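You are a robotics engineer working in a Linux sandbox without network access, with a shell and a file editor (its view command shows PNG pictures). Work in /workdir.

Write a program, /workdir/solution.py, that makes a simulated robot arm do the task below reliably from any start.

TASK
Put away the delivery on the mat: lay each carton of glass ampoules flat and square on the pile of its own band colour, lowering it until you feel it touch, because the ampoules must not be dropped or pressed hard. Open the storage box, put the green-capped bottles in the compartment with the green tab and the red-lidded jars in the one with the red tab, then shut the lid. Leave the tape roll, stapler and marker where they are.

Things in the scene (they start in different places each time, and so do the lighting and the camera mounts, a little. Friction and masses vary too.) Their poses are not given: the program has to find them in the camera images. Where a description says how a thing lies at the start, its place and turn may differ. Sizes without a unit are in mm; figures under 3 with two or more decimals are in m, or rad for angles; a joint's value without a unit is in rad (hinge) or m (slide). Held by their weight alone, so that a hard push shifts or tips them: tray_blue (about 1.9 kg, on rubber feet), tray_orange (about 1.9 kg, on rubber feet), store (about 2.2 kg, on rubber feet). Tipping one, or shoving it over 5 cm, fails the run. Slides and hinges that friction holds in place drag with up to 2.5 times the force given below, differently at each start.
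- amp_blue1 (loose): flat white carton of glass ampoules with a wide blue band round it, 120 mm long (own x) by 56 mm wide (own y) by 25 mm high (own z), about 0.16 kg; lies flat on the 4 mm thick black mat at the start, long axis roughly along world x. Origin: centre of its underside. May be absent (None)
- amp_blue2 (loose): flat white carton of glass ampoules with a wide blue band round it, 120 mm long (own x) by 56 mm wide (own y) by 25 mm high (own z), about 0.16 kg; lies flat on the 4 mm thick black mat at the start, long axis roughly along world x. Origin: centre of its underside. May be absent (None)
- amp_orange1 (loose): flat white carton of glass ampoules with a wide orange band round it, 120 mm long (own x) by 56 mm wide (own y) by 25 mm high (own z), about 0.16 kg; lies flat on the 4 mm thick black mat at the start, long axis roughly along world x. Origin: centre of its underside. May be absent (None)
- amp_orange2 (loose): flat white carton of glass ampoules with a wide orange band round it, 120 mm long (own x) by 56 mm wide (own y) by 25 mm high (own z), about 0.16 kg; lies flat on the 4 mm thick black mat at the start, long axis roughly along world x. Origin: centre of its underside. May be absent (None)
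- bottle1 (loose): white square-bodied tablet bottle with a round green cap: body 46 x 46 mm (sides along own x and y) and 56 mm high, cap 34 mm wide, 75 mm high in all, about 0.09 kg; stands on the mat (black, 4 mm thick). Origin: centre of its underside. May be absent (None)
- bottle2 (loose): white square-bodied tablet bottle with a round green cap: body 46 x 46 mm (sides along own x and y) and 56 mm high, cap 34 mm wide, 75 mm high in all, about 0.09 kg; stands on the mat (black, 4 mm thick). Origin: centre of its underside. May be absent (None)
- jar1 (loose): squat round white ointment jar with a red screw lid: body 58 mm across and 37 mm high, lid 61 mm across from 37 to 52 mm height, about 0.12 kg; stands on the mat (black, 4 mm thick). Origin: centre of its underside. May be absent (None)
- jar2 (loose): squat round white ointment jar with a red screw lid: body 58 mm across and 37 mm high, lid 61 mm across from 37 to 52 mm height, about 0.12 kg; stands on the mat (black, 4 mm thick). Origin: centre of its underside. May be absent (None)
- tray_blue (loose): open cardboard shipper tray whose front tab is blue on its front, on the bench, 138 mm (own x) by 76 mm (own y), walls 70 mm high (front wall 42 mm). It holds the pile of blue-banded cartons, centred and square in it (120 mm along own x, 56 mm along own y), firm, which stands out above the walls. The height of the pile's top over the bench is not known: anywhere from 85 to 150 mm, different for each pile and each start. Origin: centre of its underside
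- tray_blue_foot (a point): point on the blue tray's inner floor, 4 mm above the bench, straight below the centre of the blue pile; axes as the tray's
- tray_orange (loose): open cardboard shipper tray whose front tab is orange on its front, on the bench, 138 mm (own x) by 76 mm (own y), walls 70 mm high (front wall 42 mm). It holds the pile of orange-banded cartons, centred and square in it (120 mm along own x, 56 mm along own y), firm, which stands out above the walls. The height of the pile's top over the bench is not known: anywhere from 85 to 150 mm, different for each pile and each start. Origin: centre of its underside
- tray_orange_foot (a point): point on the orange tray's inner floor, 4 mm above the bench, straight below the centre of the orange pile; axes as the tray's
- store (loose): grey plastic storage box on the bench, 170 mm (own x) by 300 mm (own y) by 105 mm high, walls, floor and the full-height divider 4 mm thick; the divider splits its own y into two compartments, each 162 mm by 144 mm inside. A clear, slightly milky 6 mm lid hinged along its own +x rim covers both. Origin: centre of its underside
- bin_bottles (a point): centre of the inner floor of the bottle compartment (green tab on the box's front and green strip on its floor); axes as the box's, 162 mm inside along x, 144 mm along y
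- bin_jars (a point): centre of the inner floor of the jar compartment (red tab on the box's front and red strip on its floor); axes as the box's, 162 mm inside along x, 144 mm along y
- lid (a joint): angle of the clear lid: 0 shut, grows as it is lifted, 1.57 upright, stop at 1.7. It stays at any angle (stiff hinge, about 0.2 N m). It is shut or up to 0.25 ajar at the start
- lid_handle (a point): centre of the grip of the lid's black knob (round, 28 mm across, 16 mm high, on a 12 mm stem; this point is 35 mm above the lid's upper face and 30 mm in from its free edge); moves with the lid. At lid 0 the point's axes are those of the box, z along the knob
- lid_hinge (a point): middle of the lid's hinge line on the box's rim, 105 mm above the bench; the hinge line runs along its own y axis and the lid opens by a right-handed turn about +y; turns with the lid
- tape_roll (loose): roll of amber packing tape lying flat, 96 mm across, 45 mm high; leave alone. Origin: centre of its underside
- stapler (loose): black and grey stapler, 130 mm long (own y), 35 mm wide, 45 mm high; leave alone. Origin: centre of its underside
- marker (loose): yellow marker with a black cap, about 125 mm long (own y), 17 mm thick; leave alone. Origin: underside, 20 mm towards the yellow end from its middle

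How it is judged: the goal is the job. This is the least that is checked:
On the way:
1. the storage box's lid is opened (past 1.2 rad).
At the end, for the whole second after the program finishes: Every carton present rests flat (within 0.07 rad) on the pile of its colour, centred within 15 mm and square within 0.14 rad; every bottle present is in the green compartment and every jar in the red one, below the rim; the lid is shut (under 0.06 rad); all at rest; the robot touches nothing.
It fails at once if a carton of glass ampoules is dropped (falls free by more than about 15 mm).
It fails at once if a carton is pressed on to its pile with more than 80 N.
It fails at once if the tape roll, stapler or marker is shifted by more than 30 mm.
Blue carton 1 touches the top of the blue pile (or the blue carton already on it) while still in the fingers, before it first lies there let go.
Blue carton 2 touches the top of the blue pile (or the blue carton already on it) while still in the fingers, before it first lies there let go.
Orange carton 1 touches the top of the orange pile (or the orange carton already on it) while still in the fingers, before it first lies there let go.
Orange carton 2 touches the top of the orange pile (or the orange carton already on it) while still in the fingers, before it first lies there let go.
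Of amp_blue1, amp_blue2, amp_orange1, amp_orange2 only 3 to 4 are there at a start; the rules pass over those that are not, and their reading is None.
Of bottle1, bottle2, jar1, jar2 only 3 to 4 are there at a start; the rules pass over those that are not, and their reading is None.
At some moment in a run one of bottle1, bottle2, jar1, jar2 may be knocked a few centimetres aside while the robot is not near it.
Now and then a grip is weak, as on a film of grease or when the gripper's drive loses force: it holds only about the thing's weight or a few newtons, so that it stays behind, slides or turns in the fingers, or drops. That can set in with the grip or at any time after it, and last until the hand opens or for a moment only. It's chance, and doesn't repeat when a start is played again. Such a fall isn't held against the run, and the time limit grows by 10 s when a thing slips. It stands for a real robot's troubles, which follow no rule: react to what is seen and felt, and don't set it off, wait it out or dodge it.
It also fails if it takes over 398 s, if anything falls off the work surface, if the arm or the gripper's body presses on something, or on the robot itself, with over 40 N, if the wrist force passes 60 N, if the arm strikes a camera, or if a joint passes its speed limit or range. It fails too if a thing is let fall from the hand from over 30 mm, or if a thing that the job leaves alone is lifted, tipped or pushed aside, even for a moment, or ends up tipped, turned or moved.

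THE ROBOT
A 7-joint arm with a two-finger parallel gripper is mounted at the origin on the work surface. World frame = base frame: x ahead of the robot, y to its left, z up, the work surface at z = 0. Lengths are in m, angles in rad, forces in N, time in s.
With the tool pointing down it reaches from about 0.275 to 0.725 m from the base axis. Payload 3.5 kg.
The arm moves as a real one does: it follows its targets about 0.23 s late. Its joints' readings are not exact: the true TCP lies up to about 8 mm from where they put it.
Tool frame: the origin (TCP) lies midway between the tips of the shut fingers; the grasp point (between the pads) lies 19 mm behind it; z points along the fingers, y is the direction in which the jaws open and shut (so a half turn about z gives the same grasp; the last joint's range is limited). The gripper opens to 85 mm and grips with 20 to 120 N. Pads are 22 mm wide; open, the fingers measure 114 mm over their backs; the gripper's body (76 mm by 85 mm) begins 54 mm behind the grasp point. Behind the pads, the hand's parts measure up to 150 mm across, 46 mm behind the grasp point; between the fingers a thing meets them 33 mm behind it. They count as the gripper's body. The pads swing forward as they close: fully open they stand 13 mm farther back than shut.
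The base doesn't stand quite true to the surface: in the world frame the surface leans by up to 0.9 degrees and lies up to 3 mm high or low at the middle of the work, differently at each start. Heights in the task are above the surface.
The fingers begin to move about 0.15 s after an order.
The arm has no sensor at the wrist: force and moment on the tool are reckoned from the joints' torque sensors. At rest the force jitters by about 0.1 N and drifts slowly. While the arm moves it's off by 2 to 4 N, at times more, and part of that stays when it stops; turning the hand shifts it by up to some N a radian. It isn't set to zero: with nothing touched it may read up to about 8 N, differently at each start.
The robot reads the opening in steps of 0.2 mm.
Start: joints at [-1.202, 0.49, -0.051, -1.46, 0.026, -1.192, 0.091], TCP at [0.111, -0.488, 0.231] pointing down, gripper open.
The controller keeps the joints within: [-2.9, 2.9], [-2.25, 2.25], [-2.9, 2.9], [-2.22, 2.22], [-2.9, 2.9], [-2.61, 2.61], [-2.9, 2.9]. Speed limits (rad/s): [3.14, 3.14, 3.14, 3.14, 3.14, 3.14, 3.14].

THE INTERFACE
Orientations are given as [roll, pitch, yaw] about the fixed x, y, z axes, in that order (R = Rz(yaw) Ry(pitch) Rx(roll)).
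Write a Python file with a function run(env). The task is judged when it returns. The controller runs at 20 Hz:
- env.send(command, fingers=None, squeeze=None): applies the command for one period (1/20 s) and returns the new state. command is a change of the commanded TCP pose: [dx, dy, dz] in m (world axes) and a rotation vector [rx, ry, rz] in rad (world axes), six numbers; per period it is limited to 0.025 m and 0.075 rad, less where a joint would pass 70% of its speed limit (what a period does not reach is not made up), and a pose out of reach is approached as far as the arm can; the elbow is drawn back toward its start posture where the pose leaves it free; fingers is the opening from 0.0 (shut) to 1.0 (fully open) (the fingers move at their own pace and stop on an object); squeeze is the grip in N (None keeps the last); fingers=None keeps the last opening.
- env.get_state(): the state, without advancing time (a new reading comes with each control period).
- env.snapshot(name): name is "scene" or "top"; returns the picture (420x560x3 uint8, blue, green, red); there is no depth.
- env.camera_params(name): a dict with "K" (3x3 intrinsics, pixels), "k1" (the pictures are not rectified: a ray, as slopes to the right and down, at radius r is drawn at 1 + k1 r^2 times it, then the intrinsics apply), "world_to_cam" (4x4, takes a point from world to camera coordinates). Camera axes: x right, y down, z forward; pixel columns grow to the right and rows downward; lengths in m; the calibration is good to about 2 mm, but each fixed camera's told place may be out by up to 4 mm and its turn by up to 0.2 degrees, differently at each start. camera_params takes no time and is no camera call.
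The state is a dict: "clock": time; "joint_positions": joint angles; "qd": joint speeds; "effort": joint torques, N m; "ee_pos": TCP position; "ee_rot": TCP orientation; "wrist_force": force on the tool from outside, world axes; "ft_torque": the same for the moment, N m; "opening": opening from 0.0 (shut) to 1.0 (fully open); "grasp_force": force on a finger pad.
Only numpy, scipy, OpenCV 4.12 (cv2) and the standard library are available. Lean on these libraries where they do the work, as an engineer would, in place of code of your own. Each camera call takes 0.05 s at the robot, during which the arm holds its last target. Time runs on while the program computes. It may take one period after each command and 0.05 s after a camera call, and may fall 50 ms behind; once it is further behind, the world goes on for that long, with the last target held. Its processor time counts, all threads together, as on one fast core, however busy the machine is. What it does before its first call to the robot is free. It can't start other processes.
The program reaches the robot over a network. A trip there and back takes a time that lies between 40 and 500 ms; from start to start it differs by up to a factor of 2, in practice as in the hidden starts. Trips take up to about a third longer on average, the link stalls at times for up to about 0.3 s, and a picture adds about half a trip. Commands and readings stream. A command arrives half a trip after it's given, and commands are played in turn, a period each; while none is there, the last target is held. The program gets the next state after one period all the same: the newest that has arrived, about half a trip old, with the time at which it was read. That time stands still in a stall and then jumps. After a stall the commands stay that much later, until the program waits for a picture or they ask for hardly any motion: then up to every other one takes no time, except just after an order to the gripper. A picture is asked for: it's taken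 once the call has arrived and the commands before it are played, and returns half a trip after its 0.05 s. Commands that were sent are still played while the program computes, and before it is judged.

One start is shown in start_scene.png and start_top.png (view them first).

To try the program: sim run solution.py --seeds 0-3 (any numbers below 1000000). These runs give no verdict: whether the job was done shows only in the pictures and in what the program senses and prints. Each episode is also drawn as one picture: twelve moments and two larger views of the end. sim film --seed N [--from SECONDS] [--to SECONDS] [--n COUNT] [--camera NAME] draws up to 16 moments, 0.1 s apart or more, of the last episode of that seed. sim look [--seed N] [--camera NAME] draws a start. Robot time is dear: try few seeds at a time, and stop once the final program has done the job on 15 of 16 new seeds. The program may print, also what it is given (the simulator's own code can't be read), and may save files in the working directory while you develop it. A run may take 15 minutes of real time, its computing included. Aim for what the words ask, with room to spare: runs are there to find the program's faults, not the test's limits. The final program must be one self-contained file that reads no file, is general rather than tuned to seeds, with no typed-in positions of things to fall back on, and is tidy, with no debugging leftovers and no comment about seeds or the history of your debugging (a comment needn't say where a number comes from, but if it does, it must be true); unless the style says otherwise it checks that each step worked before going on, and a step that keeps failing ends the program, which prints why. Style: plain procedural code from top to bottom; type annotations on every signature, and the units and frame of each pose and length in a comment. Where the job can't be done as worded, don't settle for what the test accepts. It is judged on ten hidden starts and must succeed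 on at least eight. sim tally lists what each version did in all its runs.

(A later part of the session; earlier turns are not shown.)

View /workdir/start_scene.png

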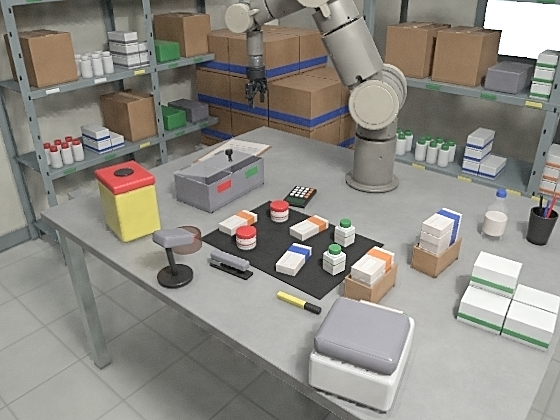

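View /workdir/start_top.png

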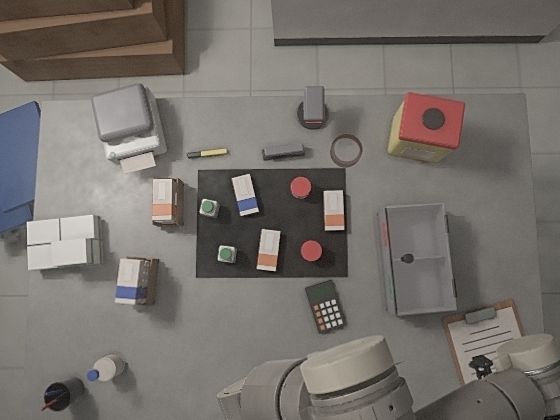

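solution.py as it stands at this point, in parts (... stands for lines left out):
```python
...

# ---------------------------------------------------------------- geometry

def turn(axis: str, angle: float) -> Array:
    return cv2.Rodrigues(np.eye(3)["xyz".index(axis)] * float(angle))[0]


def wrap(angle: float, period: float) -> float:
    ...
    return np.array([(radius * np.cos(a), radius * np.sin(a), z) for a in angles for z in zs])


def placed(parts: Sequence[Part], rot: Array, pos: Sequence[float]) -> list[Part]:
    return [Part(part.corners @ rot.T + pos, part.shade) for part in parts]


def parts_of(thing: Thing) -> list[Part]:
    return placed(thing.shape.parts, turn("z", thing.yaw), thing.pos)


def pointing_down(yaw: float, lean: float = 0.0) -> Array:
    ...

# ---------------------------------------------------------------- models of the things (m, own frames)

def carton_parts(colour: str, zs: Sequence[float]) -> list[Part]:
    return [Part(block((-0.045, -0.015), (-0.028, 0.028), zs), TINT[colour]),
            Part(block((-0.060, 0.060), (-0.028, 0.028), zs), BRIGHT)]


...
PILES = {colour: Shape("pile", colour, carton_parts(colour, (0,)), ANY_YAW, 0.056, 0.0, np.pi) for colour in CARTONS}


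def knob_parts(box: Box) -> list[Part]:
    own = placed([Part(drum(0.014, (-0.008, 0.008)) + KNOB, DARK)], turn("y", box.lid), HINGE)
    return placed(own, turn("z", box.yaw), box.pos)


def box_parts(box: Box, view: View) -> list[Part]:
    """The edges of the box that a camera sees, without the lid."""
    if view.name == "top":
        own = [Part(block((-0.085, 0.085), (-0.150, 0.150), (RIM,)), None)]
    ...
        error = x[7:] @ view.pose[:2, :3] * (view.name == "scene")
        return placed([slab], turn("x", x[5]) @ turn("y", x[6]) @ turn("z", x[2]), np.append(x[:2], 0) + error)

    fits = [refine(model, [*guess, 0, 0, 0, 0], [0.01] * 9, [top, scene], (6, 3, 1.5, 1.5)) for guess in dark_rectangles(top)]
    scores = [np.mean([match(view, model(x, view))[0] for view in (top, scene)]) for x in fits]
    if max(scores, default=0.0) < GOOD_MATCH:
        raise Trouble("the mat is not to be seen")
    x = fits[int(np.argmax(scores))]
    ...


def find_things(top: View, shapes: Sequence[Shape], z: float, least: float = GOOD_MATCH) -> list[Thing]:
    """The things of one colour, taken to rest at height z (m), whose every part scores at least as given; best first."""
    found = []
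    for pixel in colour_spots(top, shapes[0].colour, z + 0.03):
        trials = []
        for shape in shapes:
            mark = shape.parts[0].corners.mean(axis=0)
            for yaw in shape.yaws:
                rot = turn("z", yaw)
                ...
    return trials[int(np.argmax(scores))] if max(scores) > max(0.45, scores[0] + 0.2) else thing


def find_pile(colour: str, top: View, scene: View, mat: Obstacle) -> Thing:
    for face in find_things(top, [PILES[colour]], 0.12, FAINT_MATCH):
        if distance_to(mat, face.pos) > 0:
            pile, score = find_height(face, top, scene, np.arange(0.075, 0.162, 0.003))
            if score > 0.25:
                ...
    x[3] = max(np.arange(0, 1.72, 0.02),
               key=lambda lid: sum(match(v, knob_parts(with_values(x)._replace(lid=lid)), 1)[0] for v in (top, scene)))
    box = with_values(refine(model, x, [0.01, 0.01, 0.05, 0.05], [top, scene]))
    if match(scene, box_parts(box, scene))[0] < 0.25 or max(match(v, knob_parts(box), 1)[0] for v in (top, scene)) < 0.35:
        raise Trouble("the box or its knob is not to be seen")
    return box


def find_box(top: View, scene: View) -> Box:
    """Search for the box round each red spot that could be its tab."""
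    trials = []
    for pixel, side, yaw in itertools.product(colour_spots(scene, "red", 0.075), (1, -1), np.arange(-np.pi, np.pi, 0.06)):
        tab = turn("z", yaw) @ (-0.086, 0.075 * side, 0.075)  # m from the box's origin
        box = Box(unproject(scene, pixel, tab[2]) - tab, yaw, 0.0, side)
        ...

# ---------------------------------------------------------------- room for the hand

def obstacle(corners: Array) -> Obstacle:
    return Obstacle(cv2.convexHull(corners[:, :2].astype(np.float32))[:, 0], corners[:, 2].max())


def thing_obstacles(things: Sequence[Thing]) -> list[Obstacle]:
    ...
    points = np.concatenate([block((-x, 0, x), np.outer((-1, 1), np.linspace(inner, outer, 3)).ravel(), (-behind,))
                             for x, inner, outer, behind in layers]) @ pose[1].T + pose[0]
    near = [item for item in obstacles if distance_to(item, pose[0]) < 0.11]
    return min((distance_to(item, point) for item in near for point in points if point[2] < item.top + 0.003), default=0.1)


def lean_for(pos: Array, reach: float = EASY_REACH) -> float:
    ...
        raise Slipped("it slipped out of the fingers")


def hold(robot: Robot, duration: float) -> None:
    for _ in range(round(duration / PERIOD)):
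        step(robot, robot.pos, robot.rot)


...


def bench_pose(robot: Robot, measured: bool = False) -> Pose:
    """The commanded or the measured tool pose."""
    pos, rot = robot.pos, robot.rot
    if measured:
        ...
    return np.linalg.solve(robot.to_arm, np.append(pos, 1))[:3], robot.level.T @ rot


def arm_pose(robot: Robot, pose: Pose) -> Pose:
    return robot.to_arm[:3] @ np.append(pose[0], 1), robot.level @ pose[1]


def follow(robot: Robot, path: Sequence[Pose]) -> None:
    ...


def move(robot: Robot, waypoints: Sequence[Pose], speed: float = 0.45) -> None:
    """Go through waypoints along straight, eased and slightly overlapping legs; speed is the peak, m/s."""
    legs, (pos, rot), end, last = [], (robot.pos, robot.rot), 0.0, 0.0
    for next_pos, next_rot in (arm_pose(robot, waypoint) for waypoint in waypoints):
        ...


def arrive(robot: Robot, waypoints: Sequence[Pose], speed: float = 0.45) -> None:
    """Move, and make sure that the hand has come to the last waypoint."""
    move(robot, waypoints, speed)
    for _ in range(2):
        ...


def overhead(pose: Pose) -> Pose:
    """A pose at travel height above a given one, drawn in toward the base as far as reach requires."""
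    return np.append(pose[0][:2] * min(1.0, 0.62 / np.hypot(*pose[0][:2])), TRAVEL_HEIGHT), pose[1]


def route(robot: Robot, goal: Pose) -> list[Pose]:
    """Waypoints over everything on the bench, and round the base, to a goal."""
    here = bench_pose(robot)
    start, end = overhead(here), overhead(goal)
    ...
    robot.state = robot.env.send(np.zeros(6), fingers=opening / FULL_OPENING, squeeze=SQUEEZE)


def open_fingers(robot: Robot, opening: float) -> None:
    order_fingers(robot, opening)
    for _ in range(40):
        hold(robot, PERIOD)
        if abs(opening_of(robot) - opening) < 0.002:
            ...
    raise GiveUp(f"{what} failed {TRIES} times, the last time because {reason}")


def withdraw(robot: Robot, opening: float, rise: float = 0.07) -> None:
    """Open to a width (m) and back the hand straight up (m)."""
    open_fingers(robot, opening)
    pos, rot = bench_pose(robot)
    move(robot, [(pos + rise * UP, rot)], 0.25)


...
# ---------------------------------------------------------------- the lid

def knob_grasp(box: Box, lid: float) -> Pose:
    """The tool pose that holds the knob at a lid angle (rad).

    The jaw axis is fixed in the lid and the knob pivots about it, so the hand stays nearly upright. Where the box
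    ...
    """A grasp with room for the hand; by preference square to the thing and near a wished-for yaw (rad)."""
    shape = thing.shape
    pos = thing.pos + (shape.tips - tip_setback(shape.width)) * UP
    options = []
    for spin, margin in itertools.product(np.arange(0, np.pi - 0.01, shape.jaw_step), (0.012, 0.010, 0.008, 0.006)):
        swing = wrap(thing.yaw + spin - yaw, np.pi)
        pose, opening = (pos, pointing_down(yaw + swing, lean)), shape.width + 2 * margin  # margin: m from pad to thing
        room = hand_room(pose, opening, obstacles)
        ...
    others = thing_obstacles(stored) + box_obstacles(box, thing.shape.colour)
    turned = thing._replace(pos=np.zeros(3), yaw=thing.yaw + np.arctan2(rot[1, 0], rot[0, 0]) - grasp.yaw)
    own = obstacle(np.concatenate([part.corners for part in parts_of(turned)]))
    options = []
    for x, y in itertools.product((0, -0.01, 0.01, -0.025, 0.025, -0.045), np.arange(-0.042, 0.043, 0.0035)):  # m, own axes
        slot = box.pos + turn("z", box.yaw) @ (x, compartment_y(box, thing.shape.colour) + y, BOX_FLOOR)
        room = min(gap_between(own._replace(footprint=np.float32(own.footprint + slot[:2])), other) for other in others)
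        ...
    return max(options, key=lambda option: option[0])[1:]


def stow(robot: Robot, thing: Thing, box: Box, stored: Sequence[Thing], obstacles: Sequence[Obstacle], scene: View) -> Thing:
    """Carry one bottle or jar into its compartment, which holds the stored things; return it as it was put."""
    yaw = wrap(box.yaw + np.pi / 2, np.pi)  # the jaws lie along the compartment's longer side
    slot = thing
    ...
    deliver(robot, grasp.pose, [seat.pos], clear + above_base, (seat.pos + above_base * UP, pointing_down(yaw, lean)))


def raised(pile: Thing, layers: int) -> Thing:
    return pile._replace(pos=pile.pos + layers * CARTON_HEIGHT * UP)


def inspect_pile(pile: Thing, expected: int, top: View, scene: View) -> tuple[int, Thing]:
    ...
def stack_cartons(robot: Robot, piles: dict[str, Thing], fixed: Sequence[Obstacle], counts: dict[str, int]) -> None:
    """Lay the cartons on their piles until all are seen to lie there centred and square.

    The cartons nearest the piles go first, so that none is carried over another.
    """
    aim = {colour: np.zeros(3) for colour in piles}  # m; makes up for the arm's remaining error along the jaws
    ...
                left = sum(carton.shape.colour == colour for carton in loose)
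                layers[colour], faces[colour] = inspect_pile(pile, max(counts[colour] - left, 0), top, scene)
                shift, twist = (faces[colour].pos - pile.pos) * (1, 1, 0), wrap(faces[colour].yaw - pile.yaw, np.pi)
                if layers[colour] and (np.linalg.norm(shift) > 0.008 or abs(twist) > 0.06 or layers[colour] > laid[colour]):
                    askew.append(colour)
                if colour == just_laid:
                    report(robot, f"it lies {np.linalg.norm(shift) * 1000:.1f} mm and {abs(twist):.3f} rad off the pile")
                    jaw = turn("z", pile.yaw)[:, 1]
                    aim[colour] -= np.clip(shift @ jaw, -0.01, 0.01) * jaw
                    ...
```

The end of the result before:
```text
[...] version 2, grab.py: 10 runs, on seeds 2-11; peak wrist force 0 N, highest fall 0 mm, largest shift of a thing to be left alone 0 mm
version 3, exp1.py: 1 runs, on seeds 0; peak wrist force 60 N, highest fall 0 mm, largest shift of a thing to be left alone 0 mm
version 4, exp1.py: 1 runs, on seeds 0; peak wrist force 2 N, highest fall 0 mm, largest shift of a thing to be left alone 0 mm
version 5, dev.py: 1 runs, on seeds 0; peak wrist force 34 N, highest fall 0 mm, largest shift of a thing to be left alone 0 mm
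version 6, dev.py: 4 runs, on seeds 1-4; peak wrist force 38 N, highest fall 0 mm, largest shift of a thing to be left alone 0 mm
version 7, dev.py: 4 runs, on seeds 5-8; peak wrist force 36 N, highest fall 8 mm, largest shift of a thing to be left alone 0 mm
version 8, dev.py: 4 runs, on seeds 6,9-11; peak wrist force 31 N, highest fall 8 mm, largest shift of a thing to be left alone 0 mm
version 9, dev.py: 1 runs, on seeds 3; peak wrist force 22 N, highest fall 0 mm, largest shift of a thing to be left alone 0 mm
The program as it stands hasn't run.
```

```bash
cd /workdir && cp solution.py solution_v9.py && cat > e20.py <<'EOF'
exec(open('ed.py').read())
rep('''    fits = [refine(model, [*guess, 0, 0, 0, 0], [0.01] * 9, [top, scene], (6, 3, 1.5, 1.5)) for guess in dark_rectangles(top)]
''','''    fits = [refine(model, [*guess, 0, 0, 0, 0], [0.01] * 9, [top, scene], (6, 3, 1.5, 1.5))
            for guess in dark_rectangles(top)]
''')
rep('''    """The things of one colour, taken to rest at height z (m), whose every part scores at least as given; best first."""''',
'''    """The things of one colour, taken to rest at height z (m), whose every part scores over least; best first."""''')
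rep('''    if match(scene, box_parts(box, scene))[0] < 0.25 or max(match(v, knob_parts(box), 1)[0] for v in (top, scene)) < 0.35:
''','''    knob_score = max(match(view, knob_parts(box), 1)[0] for view in (top, scene))
    if match(scene, box_parts(box, scene))[0] < 0.25 or knob_score < GOOD_MATCH:
''')
rep('''    trials = []
    for pixel, side, yaw in itertools.product(colour_spots(scene, "red", 0.075), (1, -1), np.arange(-np.pi, np.pi, 0.06)):
''','''    trials, spots = [], colour_spots(scene, "red", 0.075)
    for pixel, side, yaw in itertools.product(spots, (1, -1), np.arange(-np.pi, np.pi, 0.06)):
''')
rep('''    return min((distance_to(item, point) for item in near for point in points if point[2] < item.top + 0.003), default=0.1)
''','''    gaps = [distance_to(item, point) for item in near for point in points if point[2] < item.top + 0.003]
    return min(gaps, default=0.1)
''')
rep('''    options = []
    for x, y in itertools.product((0, -0.01, 0.01, -0.025, 0.025, -0.045), np.arange(-0.042, 0.043, 0.0035)):  # m, own axes
''','''    xs, ys = (0, -0.01, 0.01, -0.025, 0.025, -0.045), np.arange(-0.042, 0.043, 0.0035)  # m from its middle, box's axes
    options = []
    for x, y in itertools.product(xs, ys):
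''')
rep('''def stow(robot: Robot, thing: Thing, box: Box, stored: Sequence[Thing], obstacles: Sequence[Obstacle], scene: View) -> Thing:''',
'''def stow(robot: Robot, thing: Thing, box: Box, stored: Sequence[Thing], obstacles: Sequence[Obstacle],
         scene: View) -> Thing:''')
rep('''                if layers[colour] and (np.linalg.norm(shift) > 0.008 or abs(twist) > 0.06 or layers[colour] > laid[colour]):
''','''                offset = np.linalg.norm(shift)  # m
                if layers[colour] and (offset > 0.008 or abs(twist) > 0.06 or layers[colour] > laid[colour]):
''')
rep('''f"it lies {np.linalg.norm(shift) * 1000:.1f} mm and''','''f"it lies {offset * 1000:.1f} mm and''')
rep('''def withdraw(robot: Robot, opening: float, rise: float = 0.07) -> None:
    """Open to a width (m) and back the hand straight up (m)."""''','''def withdraw(robot: Robot, opening: float) -> None:
    """Open to a width (m) and back the hand 0.07 m straight up."""''')
rep("(pos + rise * UP, rot)","(pos + 0.07 * UP, rot)")
rep("The cartons nearest the piles go first, so that none is carried over another.","The cartons nearest their piles go first, which clears the way for the others.")
rep('''def turn(axis: str, angle: float) -> Array:
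''','''def turn(axis: str, angle: float) -> Array:
    """Rotation matrix for an angle (rad) about x, y or z."""
''')
rep('''pos: Sequence[float]) -> list[Part]:
    return [Part(''','''pos: Sequence[float]) -> list[Part]:
    """Parts given in their own frame, as they lie in a frame where that one has a rotation and a position (m)."""
    return [Part(''')
rep('''def parts_of(thing: Thing) -> list[Part]:
''','''def parts_of(thing: Thing) -> list[Part]:
    """A thing's parts where it lies (m, bench frame)."""
''')
rep('''zs: Sequence[float]) -> list[Part]:
    return [Part(block((-0.045''','''zs: Sequence[float]) -> list[Part]:
    """The band and the body of a carton between heights zs (m, own frame)."""
    return [Part(block((-0.045''')
rep('''def knob_parts(box: Box) -> list[Part]:
''','''def knob_parts(box: Box) -> list[Part]:
    """The grip of the lid's knob (m, bench frame)."""
''')
rep('''"""The edges of the box that a camera sees, without the lid."""''','''"""The edges of the box that a camera sees, without the lid (m, bench frame)."""''')
rep('''def obstacle(corners: Array) -> Obstacle:
''','''def obstacle(corners: Array) -> Obstacle:
    """The upright prism round some corners (m, bench frame)."""
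''')
rep('''    """The commanded or the measured tool pose."""''','''    """The commanded or the measured tool pose (m, bench frame)."""''')
rep('''def arm_pose(robot: Robot, pose: Pose) -> Pose:
''','''def arm_pose(robot: Robot, pose: Pose) -> Pose:
    """A pose (m) taken from the bench frame to the arm frame."""
''')
rep('''def hold(robot: Robot, duration: float) -> None:
''','''def hold(robot: Robot, duration: float) -> None:
    """Keep the commanded pose for a duration (s)."""
''')
rep('''def open_fingers(robot: Robot, opening: float) -> None:
''','''def open_fingers(robot: Robot, opening: float) -> None:
    """Open to a width (m), and wait until the fingers are there."""
''')
rep('''mat: Obstacle) -> Thing:
    for face in''','''mat: Obstacle) -> Thing:
    """The top face of the pile with a band colour (m, bench frame)."""
    for face in''')
rep('''def raised(pile: Thing, layers: int) -> Thing:
''','''def raised(pile: Thing, layers: int) -> Thing:
    """A pile's top face after some cartons have been added."""
''')
rep('''"""Go through waypoints along straight, eased and slightly overlapping legs; speed is the peak, m/s."""''','''"""Go through waypoints (m, bench frame) along straight, eased, overlapping legs; speed is the peak, m/s."""''')
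rep('''"""Move, and make sure that the hand has come to the last waypoint."""''','''"""Move, and make sure that the hand has come to the last waypoint (m, bench frame)."""''')
rep('''"""A pose at travel height above a given one, drawn in toward the base as far as reach requires."""''','''"""A pose (m, bench frame) at travel height above a given one, drawn in toward the base as reach requires."""''')
rep('''"""Waypoints over everything on the bench, and round the base, to a goal."""''','''"""Waypoints (m, bench frame) over everything on the bench, and round the base, to a goal."""''')
rep('''"""The tool pose that holds the knob at a lid angle (rad).''','''"""The tool pose (m, bench frame) that holds the knob at a lid angle (rad).''')
save()
EOF
python3 e20.py; awk 'length>120{print FILENAME": "FNR": "length}' solution.py; python3 -c "import ast;ast.parse(open('solution.py').read())"; python3 -m pyflakes solution.py 2>&1 | head; time sim run solution.py --seeds 20-23
```

```text
seed 20: ran (252.47 s, 14.72 s of it while the program computed)
  peaks (forces smoothed over 0.04 s; joint_speed as a share of its limit): {'wrist_N': 24.13, 'joint_speed': 0.58}
  printed:
     18 s: mat felt 2.0 mm above where it was seen
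     22 s: fingertips seen [-3.5  0.7] mm from their told place
     27 s: fingertips seen [ 4.3 -1.3] mm from their told place
     46 s: the lid stands at 1.637 rad
     48 s: stowing a bottle
     69 s: touch felt -3.6 mm above the expected height
     73 s: stowing a bottle
     93 s: touch felt 1.1 mm above the expected height
     97 s: stowing a jar
    116 s: touch felt 1.4 mm above the expected height
    142 s: the lid stands at 0.011 rad
    144 s: taking a carton to the orange pile
    163 s: touch felt 0.4 mm above the expected height
    167 s: it lies 0.7 mm and 0.005 rad off the pile
    167 s: taking a carton to the blue pile
    185 s: touch felt -0.3 mm above the expected height
    189 s: it lies 2.9 mm and 0.007 rad off the pile
    189 s: taking a carton to the blue pile
    199 s: it slipped out of the fingers
    202 s: taking a carton to the blue pile
    222 s: touch felt -0.7 mm above the expected height
    225 s: it lies 1.3 mm and 0.007 rad off the pile
    225 s: taking a carton to the orange pile
    246 s: touch felt -1.5 mm above the expected height
    249 s: it lies 2.0 mm and 0.007 rad off the pile
    249 s: everything is put away
seed 21: ran (213.34 s, 11.71 s of it while the program computed)
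  peaks (forces smoothed over 0.04 s; joint_speed as a share of its limit): {'wrist_N': 23.86, 'joint_speed': 0.55}
  printed:
     17 s: mat felt 4.5 mm above where it was seen
     22 s: fingertips seen [0.7 9.6] mm from their told place
     26 s: fingertips seen [7.2 6.5] mm from their told place
     45 s: the lid stands at 1.616 rad
     46 s: stowing a bottle
     64 s: touch felt 4.0 mm above the expected height
     68 s: stowing a jar
     88 s: touch felt 3.9 mm above the expected height
     92 s: stowing a jar
    111 s: touch felt 5.5 mm above the expected height
    138 s: the lid stands at -0.005 rad
    139 s: taking a carton to the orange pile
    158 s: touch felt -0.2 mm above the expected height
    162 s: it lies 1.0 mm and 0.003 rad off the pile
    162 s: taking a carton to the orange pile
    181 s: touch felt -2.2 mm above the expected height
    185 s: it lies 0.4 mm and 0.003 rad off the pile
    185 s: taking a carton to the blue pile
    207 s: touch felt -1.8 mm above the expected height
    210 s: it lies 0.4 mm and 0.006 rad off the pile
    210 s: everything is put away
seed 22: ran (238.83 s, 13.0 s of it while the program computed)
  peaks (forces smoothed over 0.04 s; joint_speed as a share of its limit): {'wrist_N': 26.82, 'joint_speed': 0.53}
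  printed:
     19 s: mat felt 0.1 mm above where it was seen
     23 s: fingertips seen [-5.4  2.8] mm from their told place
     28 s: fingertips seen [3.8 2.1] mm from their told place
     46 s: the lid stands at 1.609 rad
     48 s: stowing a bottle
     67 s: touch felt 1.6 mm above the expected height
     70 s: stowing a bottle
     89 s: touch felt 2.7 mm above the expected height
     92 s: stowing a jar
    112 s: touch felt 2.1 mm above the expected height
    116 s: stowing a jar
    135 s: touch felt 2.5 mm above the expected height
    163 s: the lid stands at -0.006 rad
    165 s: taking a carton to the orange pile
    183 s: touch felt 0.3 mm above the expected height
    187 s: it lies 3.2 mm and 0.000 rad off the pile
    187 s: taking a carton to the blue pile
    206 s: touch felt -1.8 mm above the expected height
    210 s: it lies 2.9 mm and 0.002 rad off the pile
    210 s: taking a carton to the blue pile
    232 s: touch felt -8.5 mm above the expected height
    235 s: it lies 3.0 mm and 0.004 rad off the pile
    235 s: everything is put away
seed 23: ran (225.66 s, 12.64 s of it while the program computed)
  peaks (forces smoothed over 0.04 s; joint_speed as a share of its limit): {'wrist_N': 23.41, 'joint_speed': 0.55}
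  printed:
     17 s: mat felt 4.0 mm above where it was seen
     21 s: fingertips seen [-1.2  1.5] mm from their told place
     26 s: fingertips seen [3.7 0. ] mm from their told place
     44 s: the lid stands at 1.623 rad
     46 s: stowing a bottle
     63 s: touch felt 1.9 mm above the expected height
     67 s: stowing a bottle
     85 s: touch felt 2.2 mm above the expected height
     88 s: stowing a jar
    107 s: touch felt 1.8 mm above the expected height
    134 s: the lid stands at 0.004 rad
    135 s: taking a carton to the orange pile
    153 s: touch felt -0.4 mm above the expected height
    156 s: it lies 0.5 mm and 0.001 rad off the pile
    156 s: taking a carton to the blue pile
    175 s: touch felt -0.8 mm above the expected height
    178 s: it lies 1.6 mm and 0.004 rad off the pile
    178 s: taking a carton to the orange pile
    196 s: touch felt -2.2 mm above the expected height
    199 s: it lies 0.8 mm and 0.003 rad off the pile
    199 s: taking a carton to the blue pile
    219 s: touch felt -2.2 mm above the expected height
    223 s: it lies 0.2 mm and 0.002 rad off the pile
    223 s: everything is put away
seed 20 drawn, picture: /workdir/pics/film_32_20.png
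seed 21 drawn, picture: /workdir/pics/film_32_21.png
seed 22 drawn, picture: /workdir/pics/film_32_22.png
seed 23 drawn, picture: /workdir/pics/film_32_23.png
4 run

real	5m59.922s
user	0m0.040s
sys	0m0.005s
```

View /workdir/pics/film_32_20.png

View /workdir/pics/film_32_21.png

View /workdir/pics/film_32_22.png

View /workdir/pics/film_32_23.png

```bash
cd /workdir && sim tally | tail -3
```

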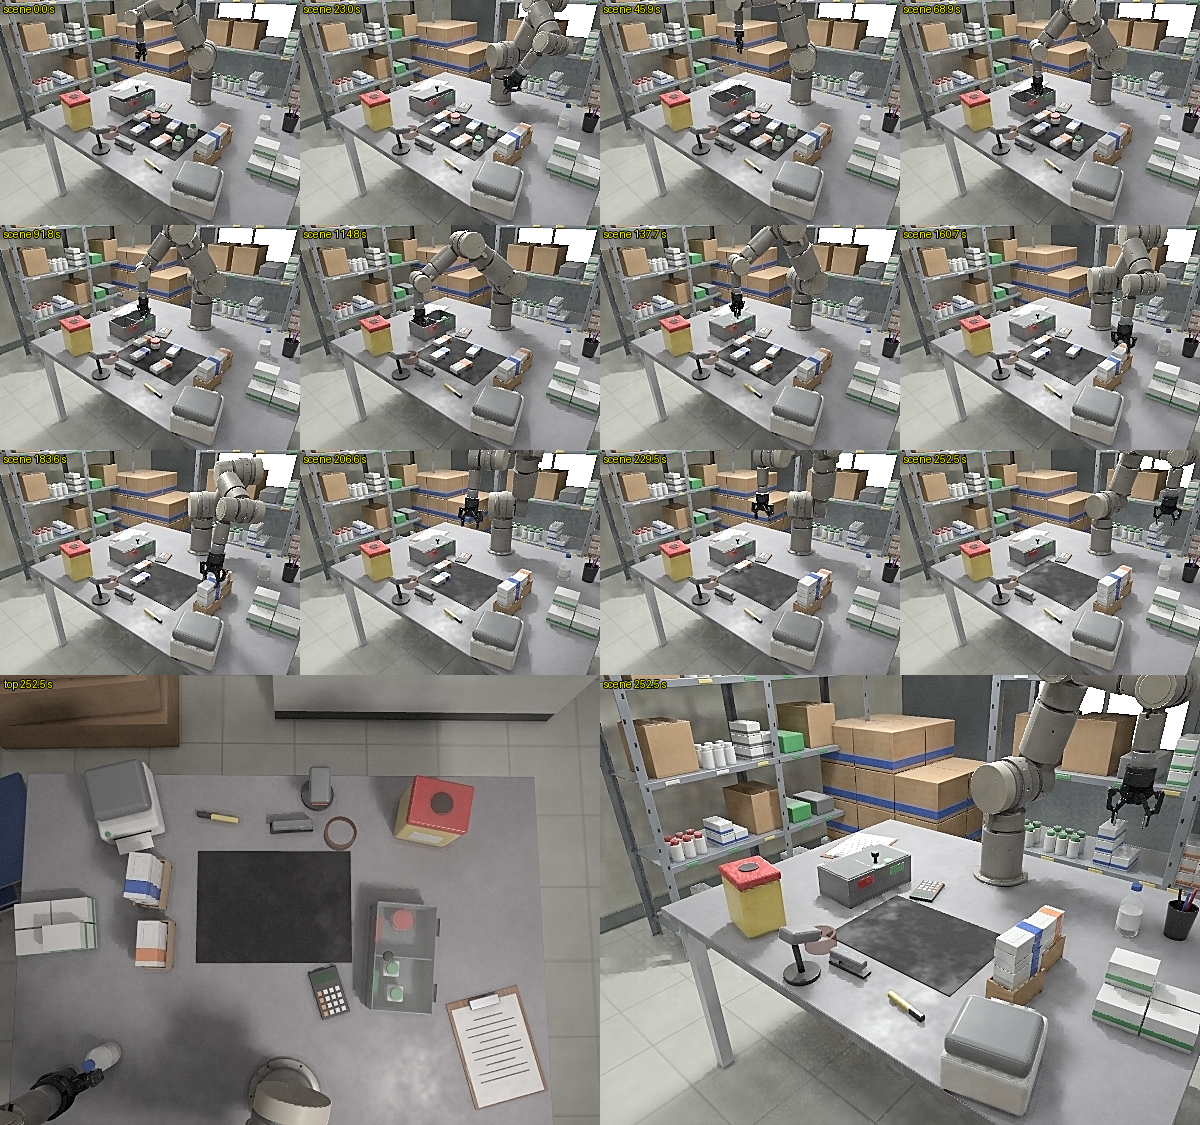

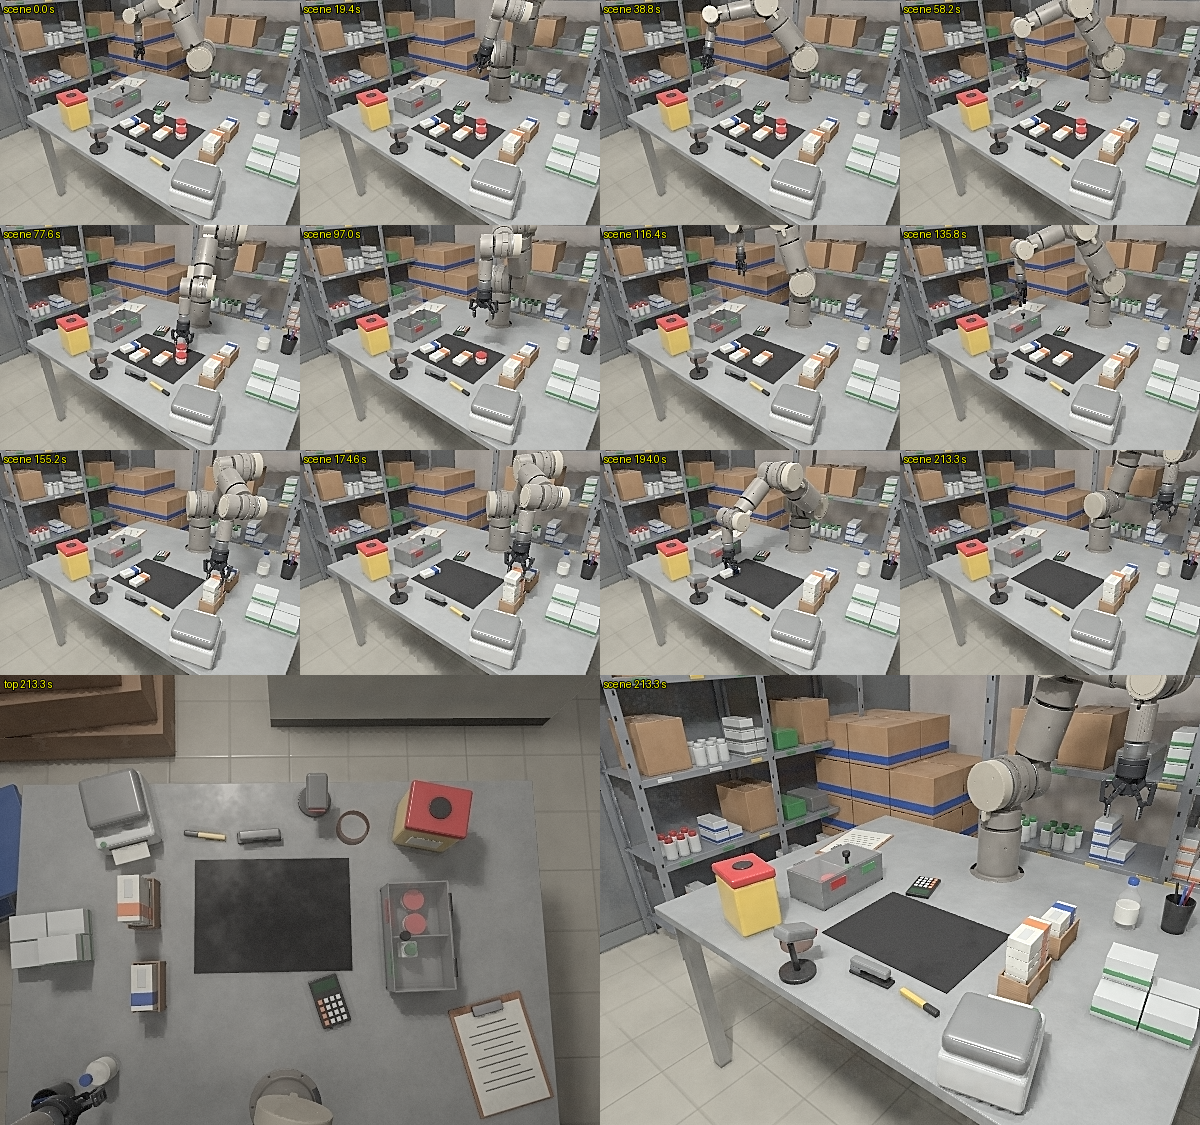

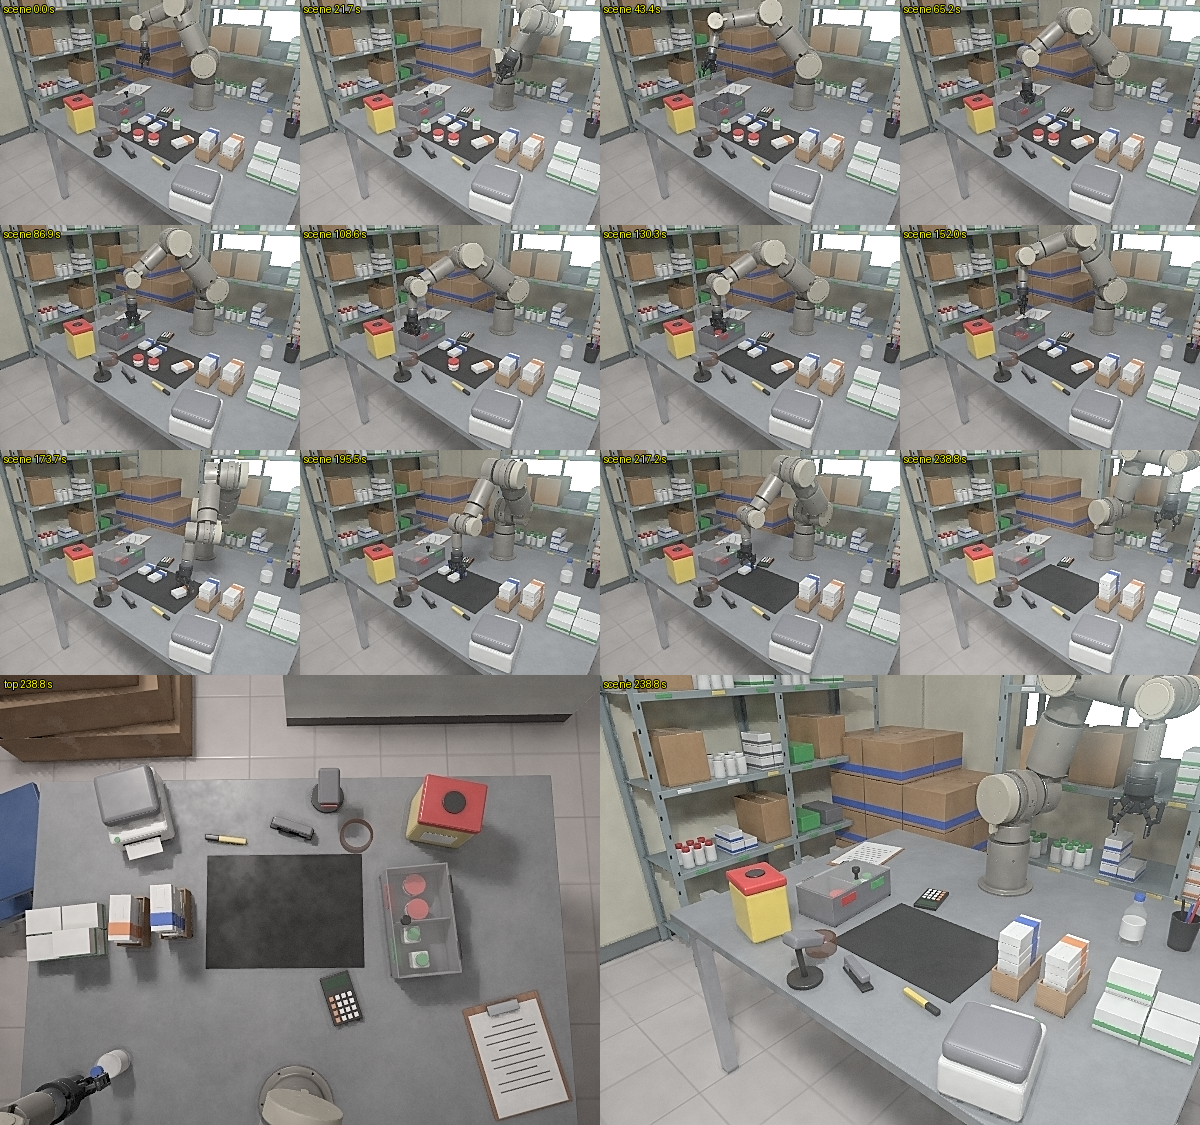

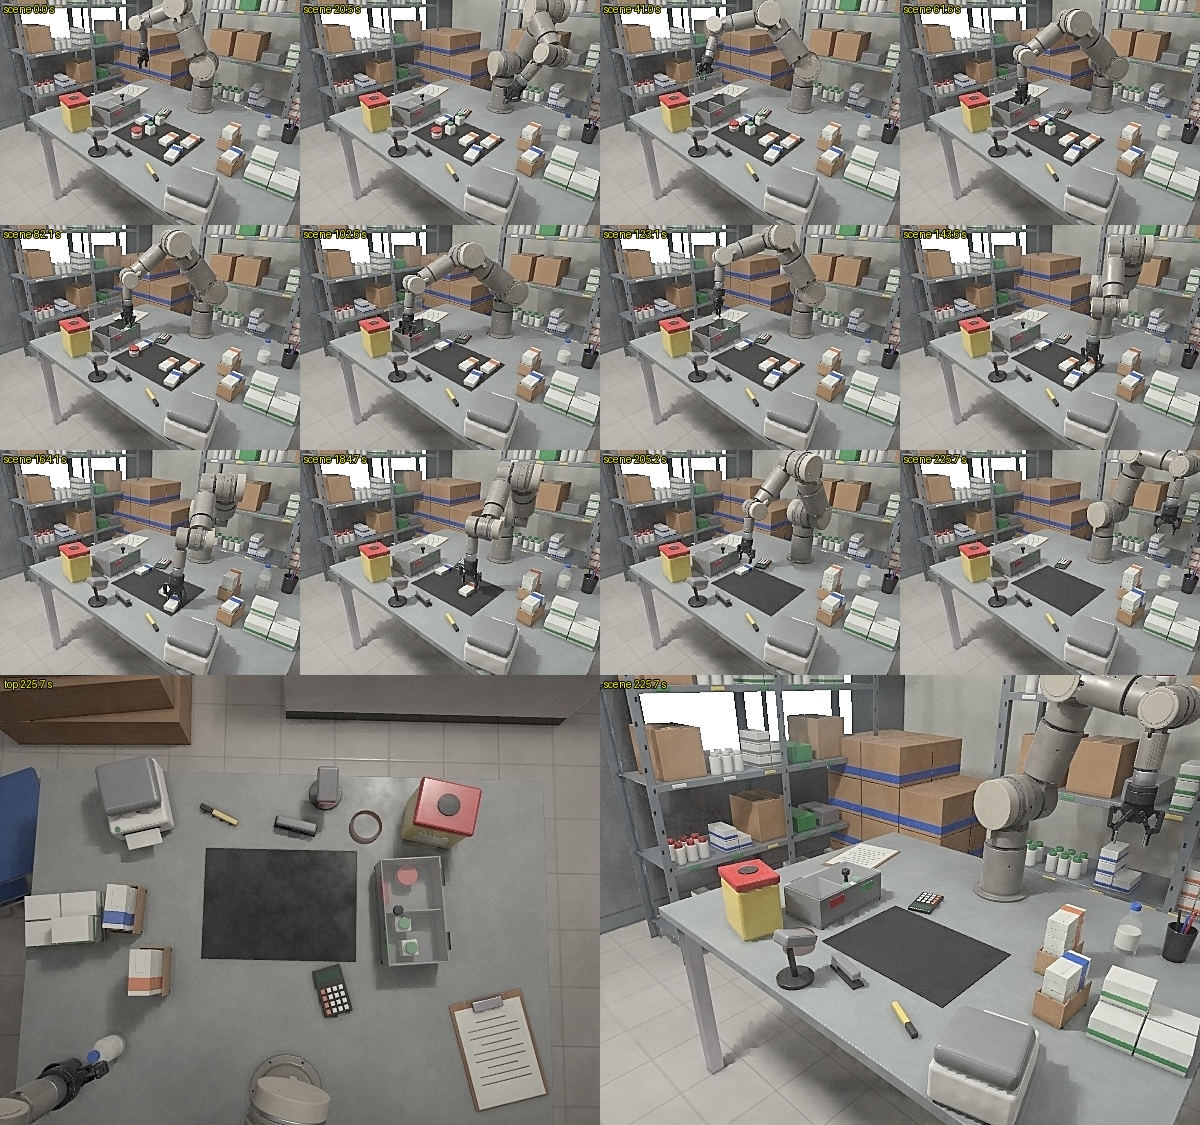

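```text
version 8, dev.py: 4 runs, on seeds 6,9-11; peak wrist force 31 N, highest fall 8 mm, largest shift of a thing to be left alone 0 mm
version 9, dev.py: 1 runs, on seeds 3; peak wrist force 22 N, highest fall 0 mm, largest shift of a thing to be left alone 0 mm
version 10, solution.py as it stands: 4 runs, on seeds 20-23; peak wrist force 27 N, highest fall 0 mm, largest shift of a thing to be left alone 0 mm
```

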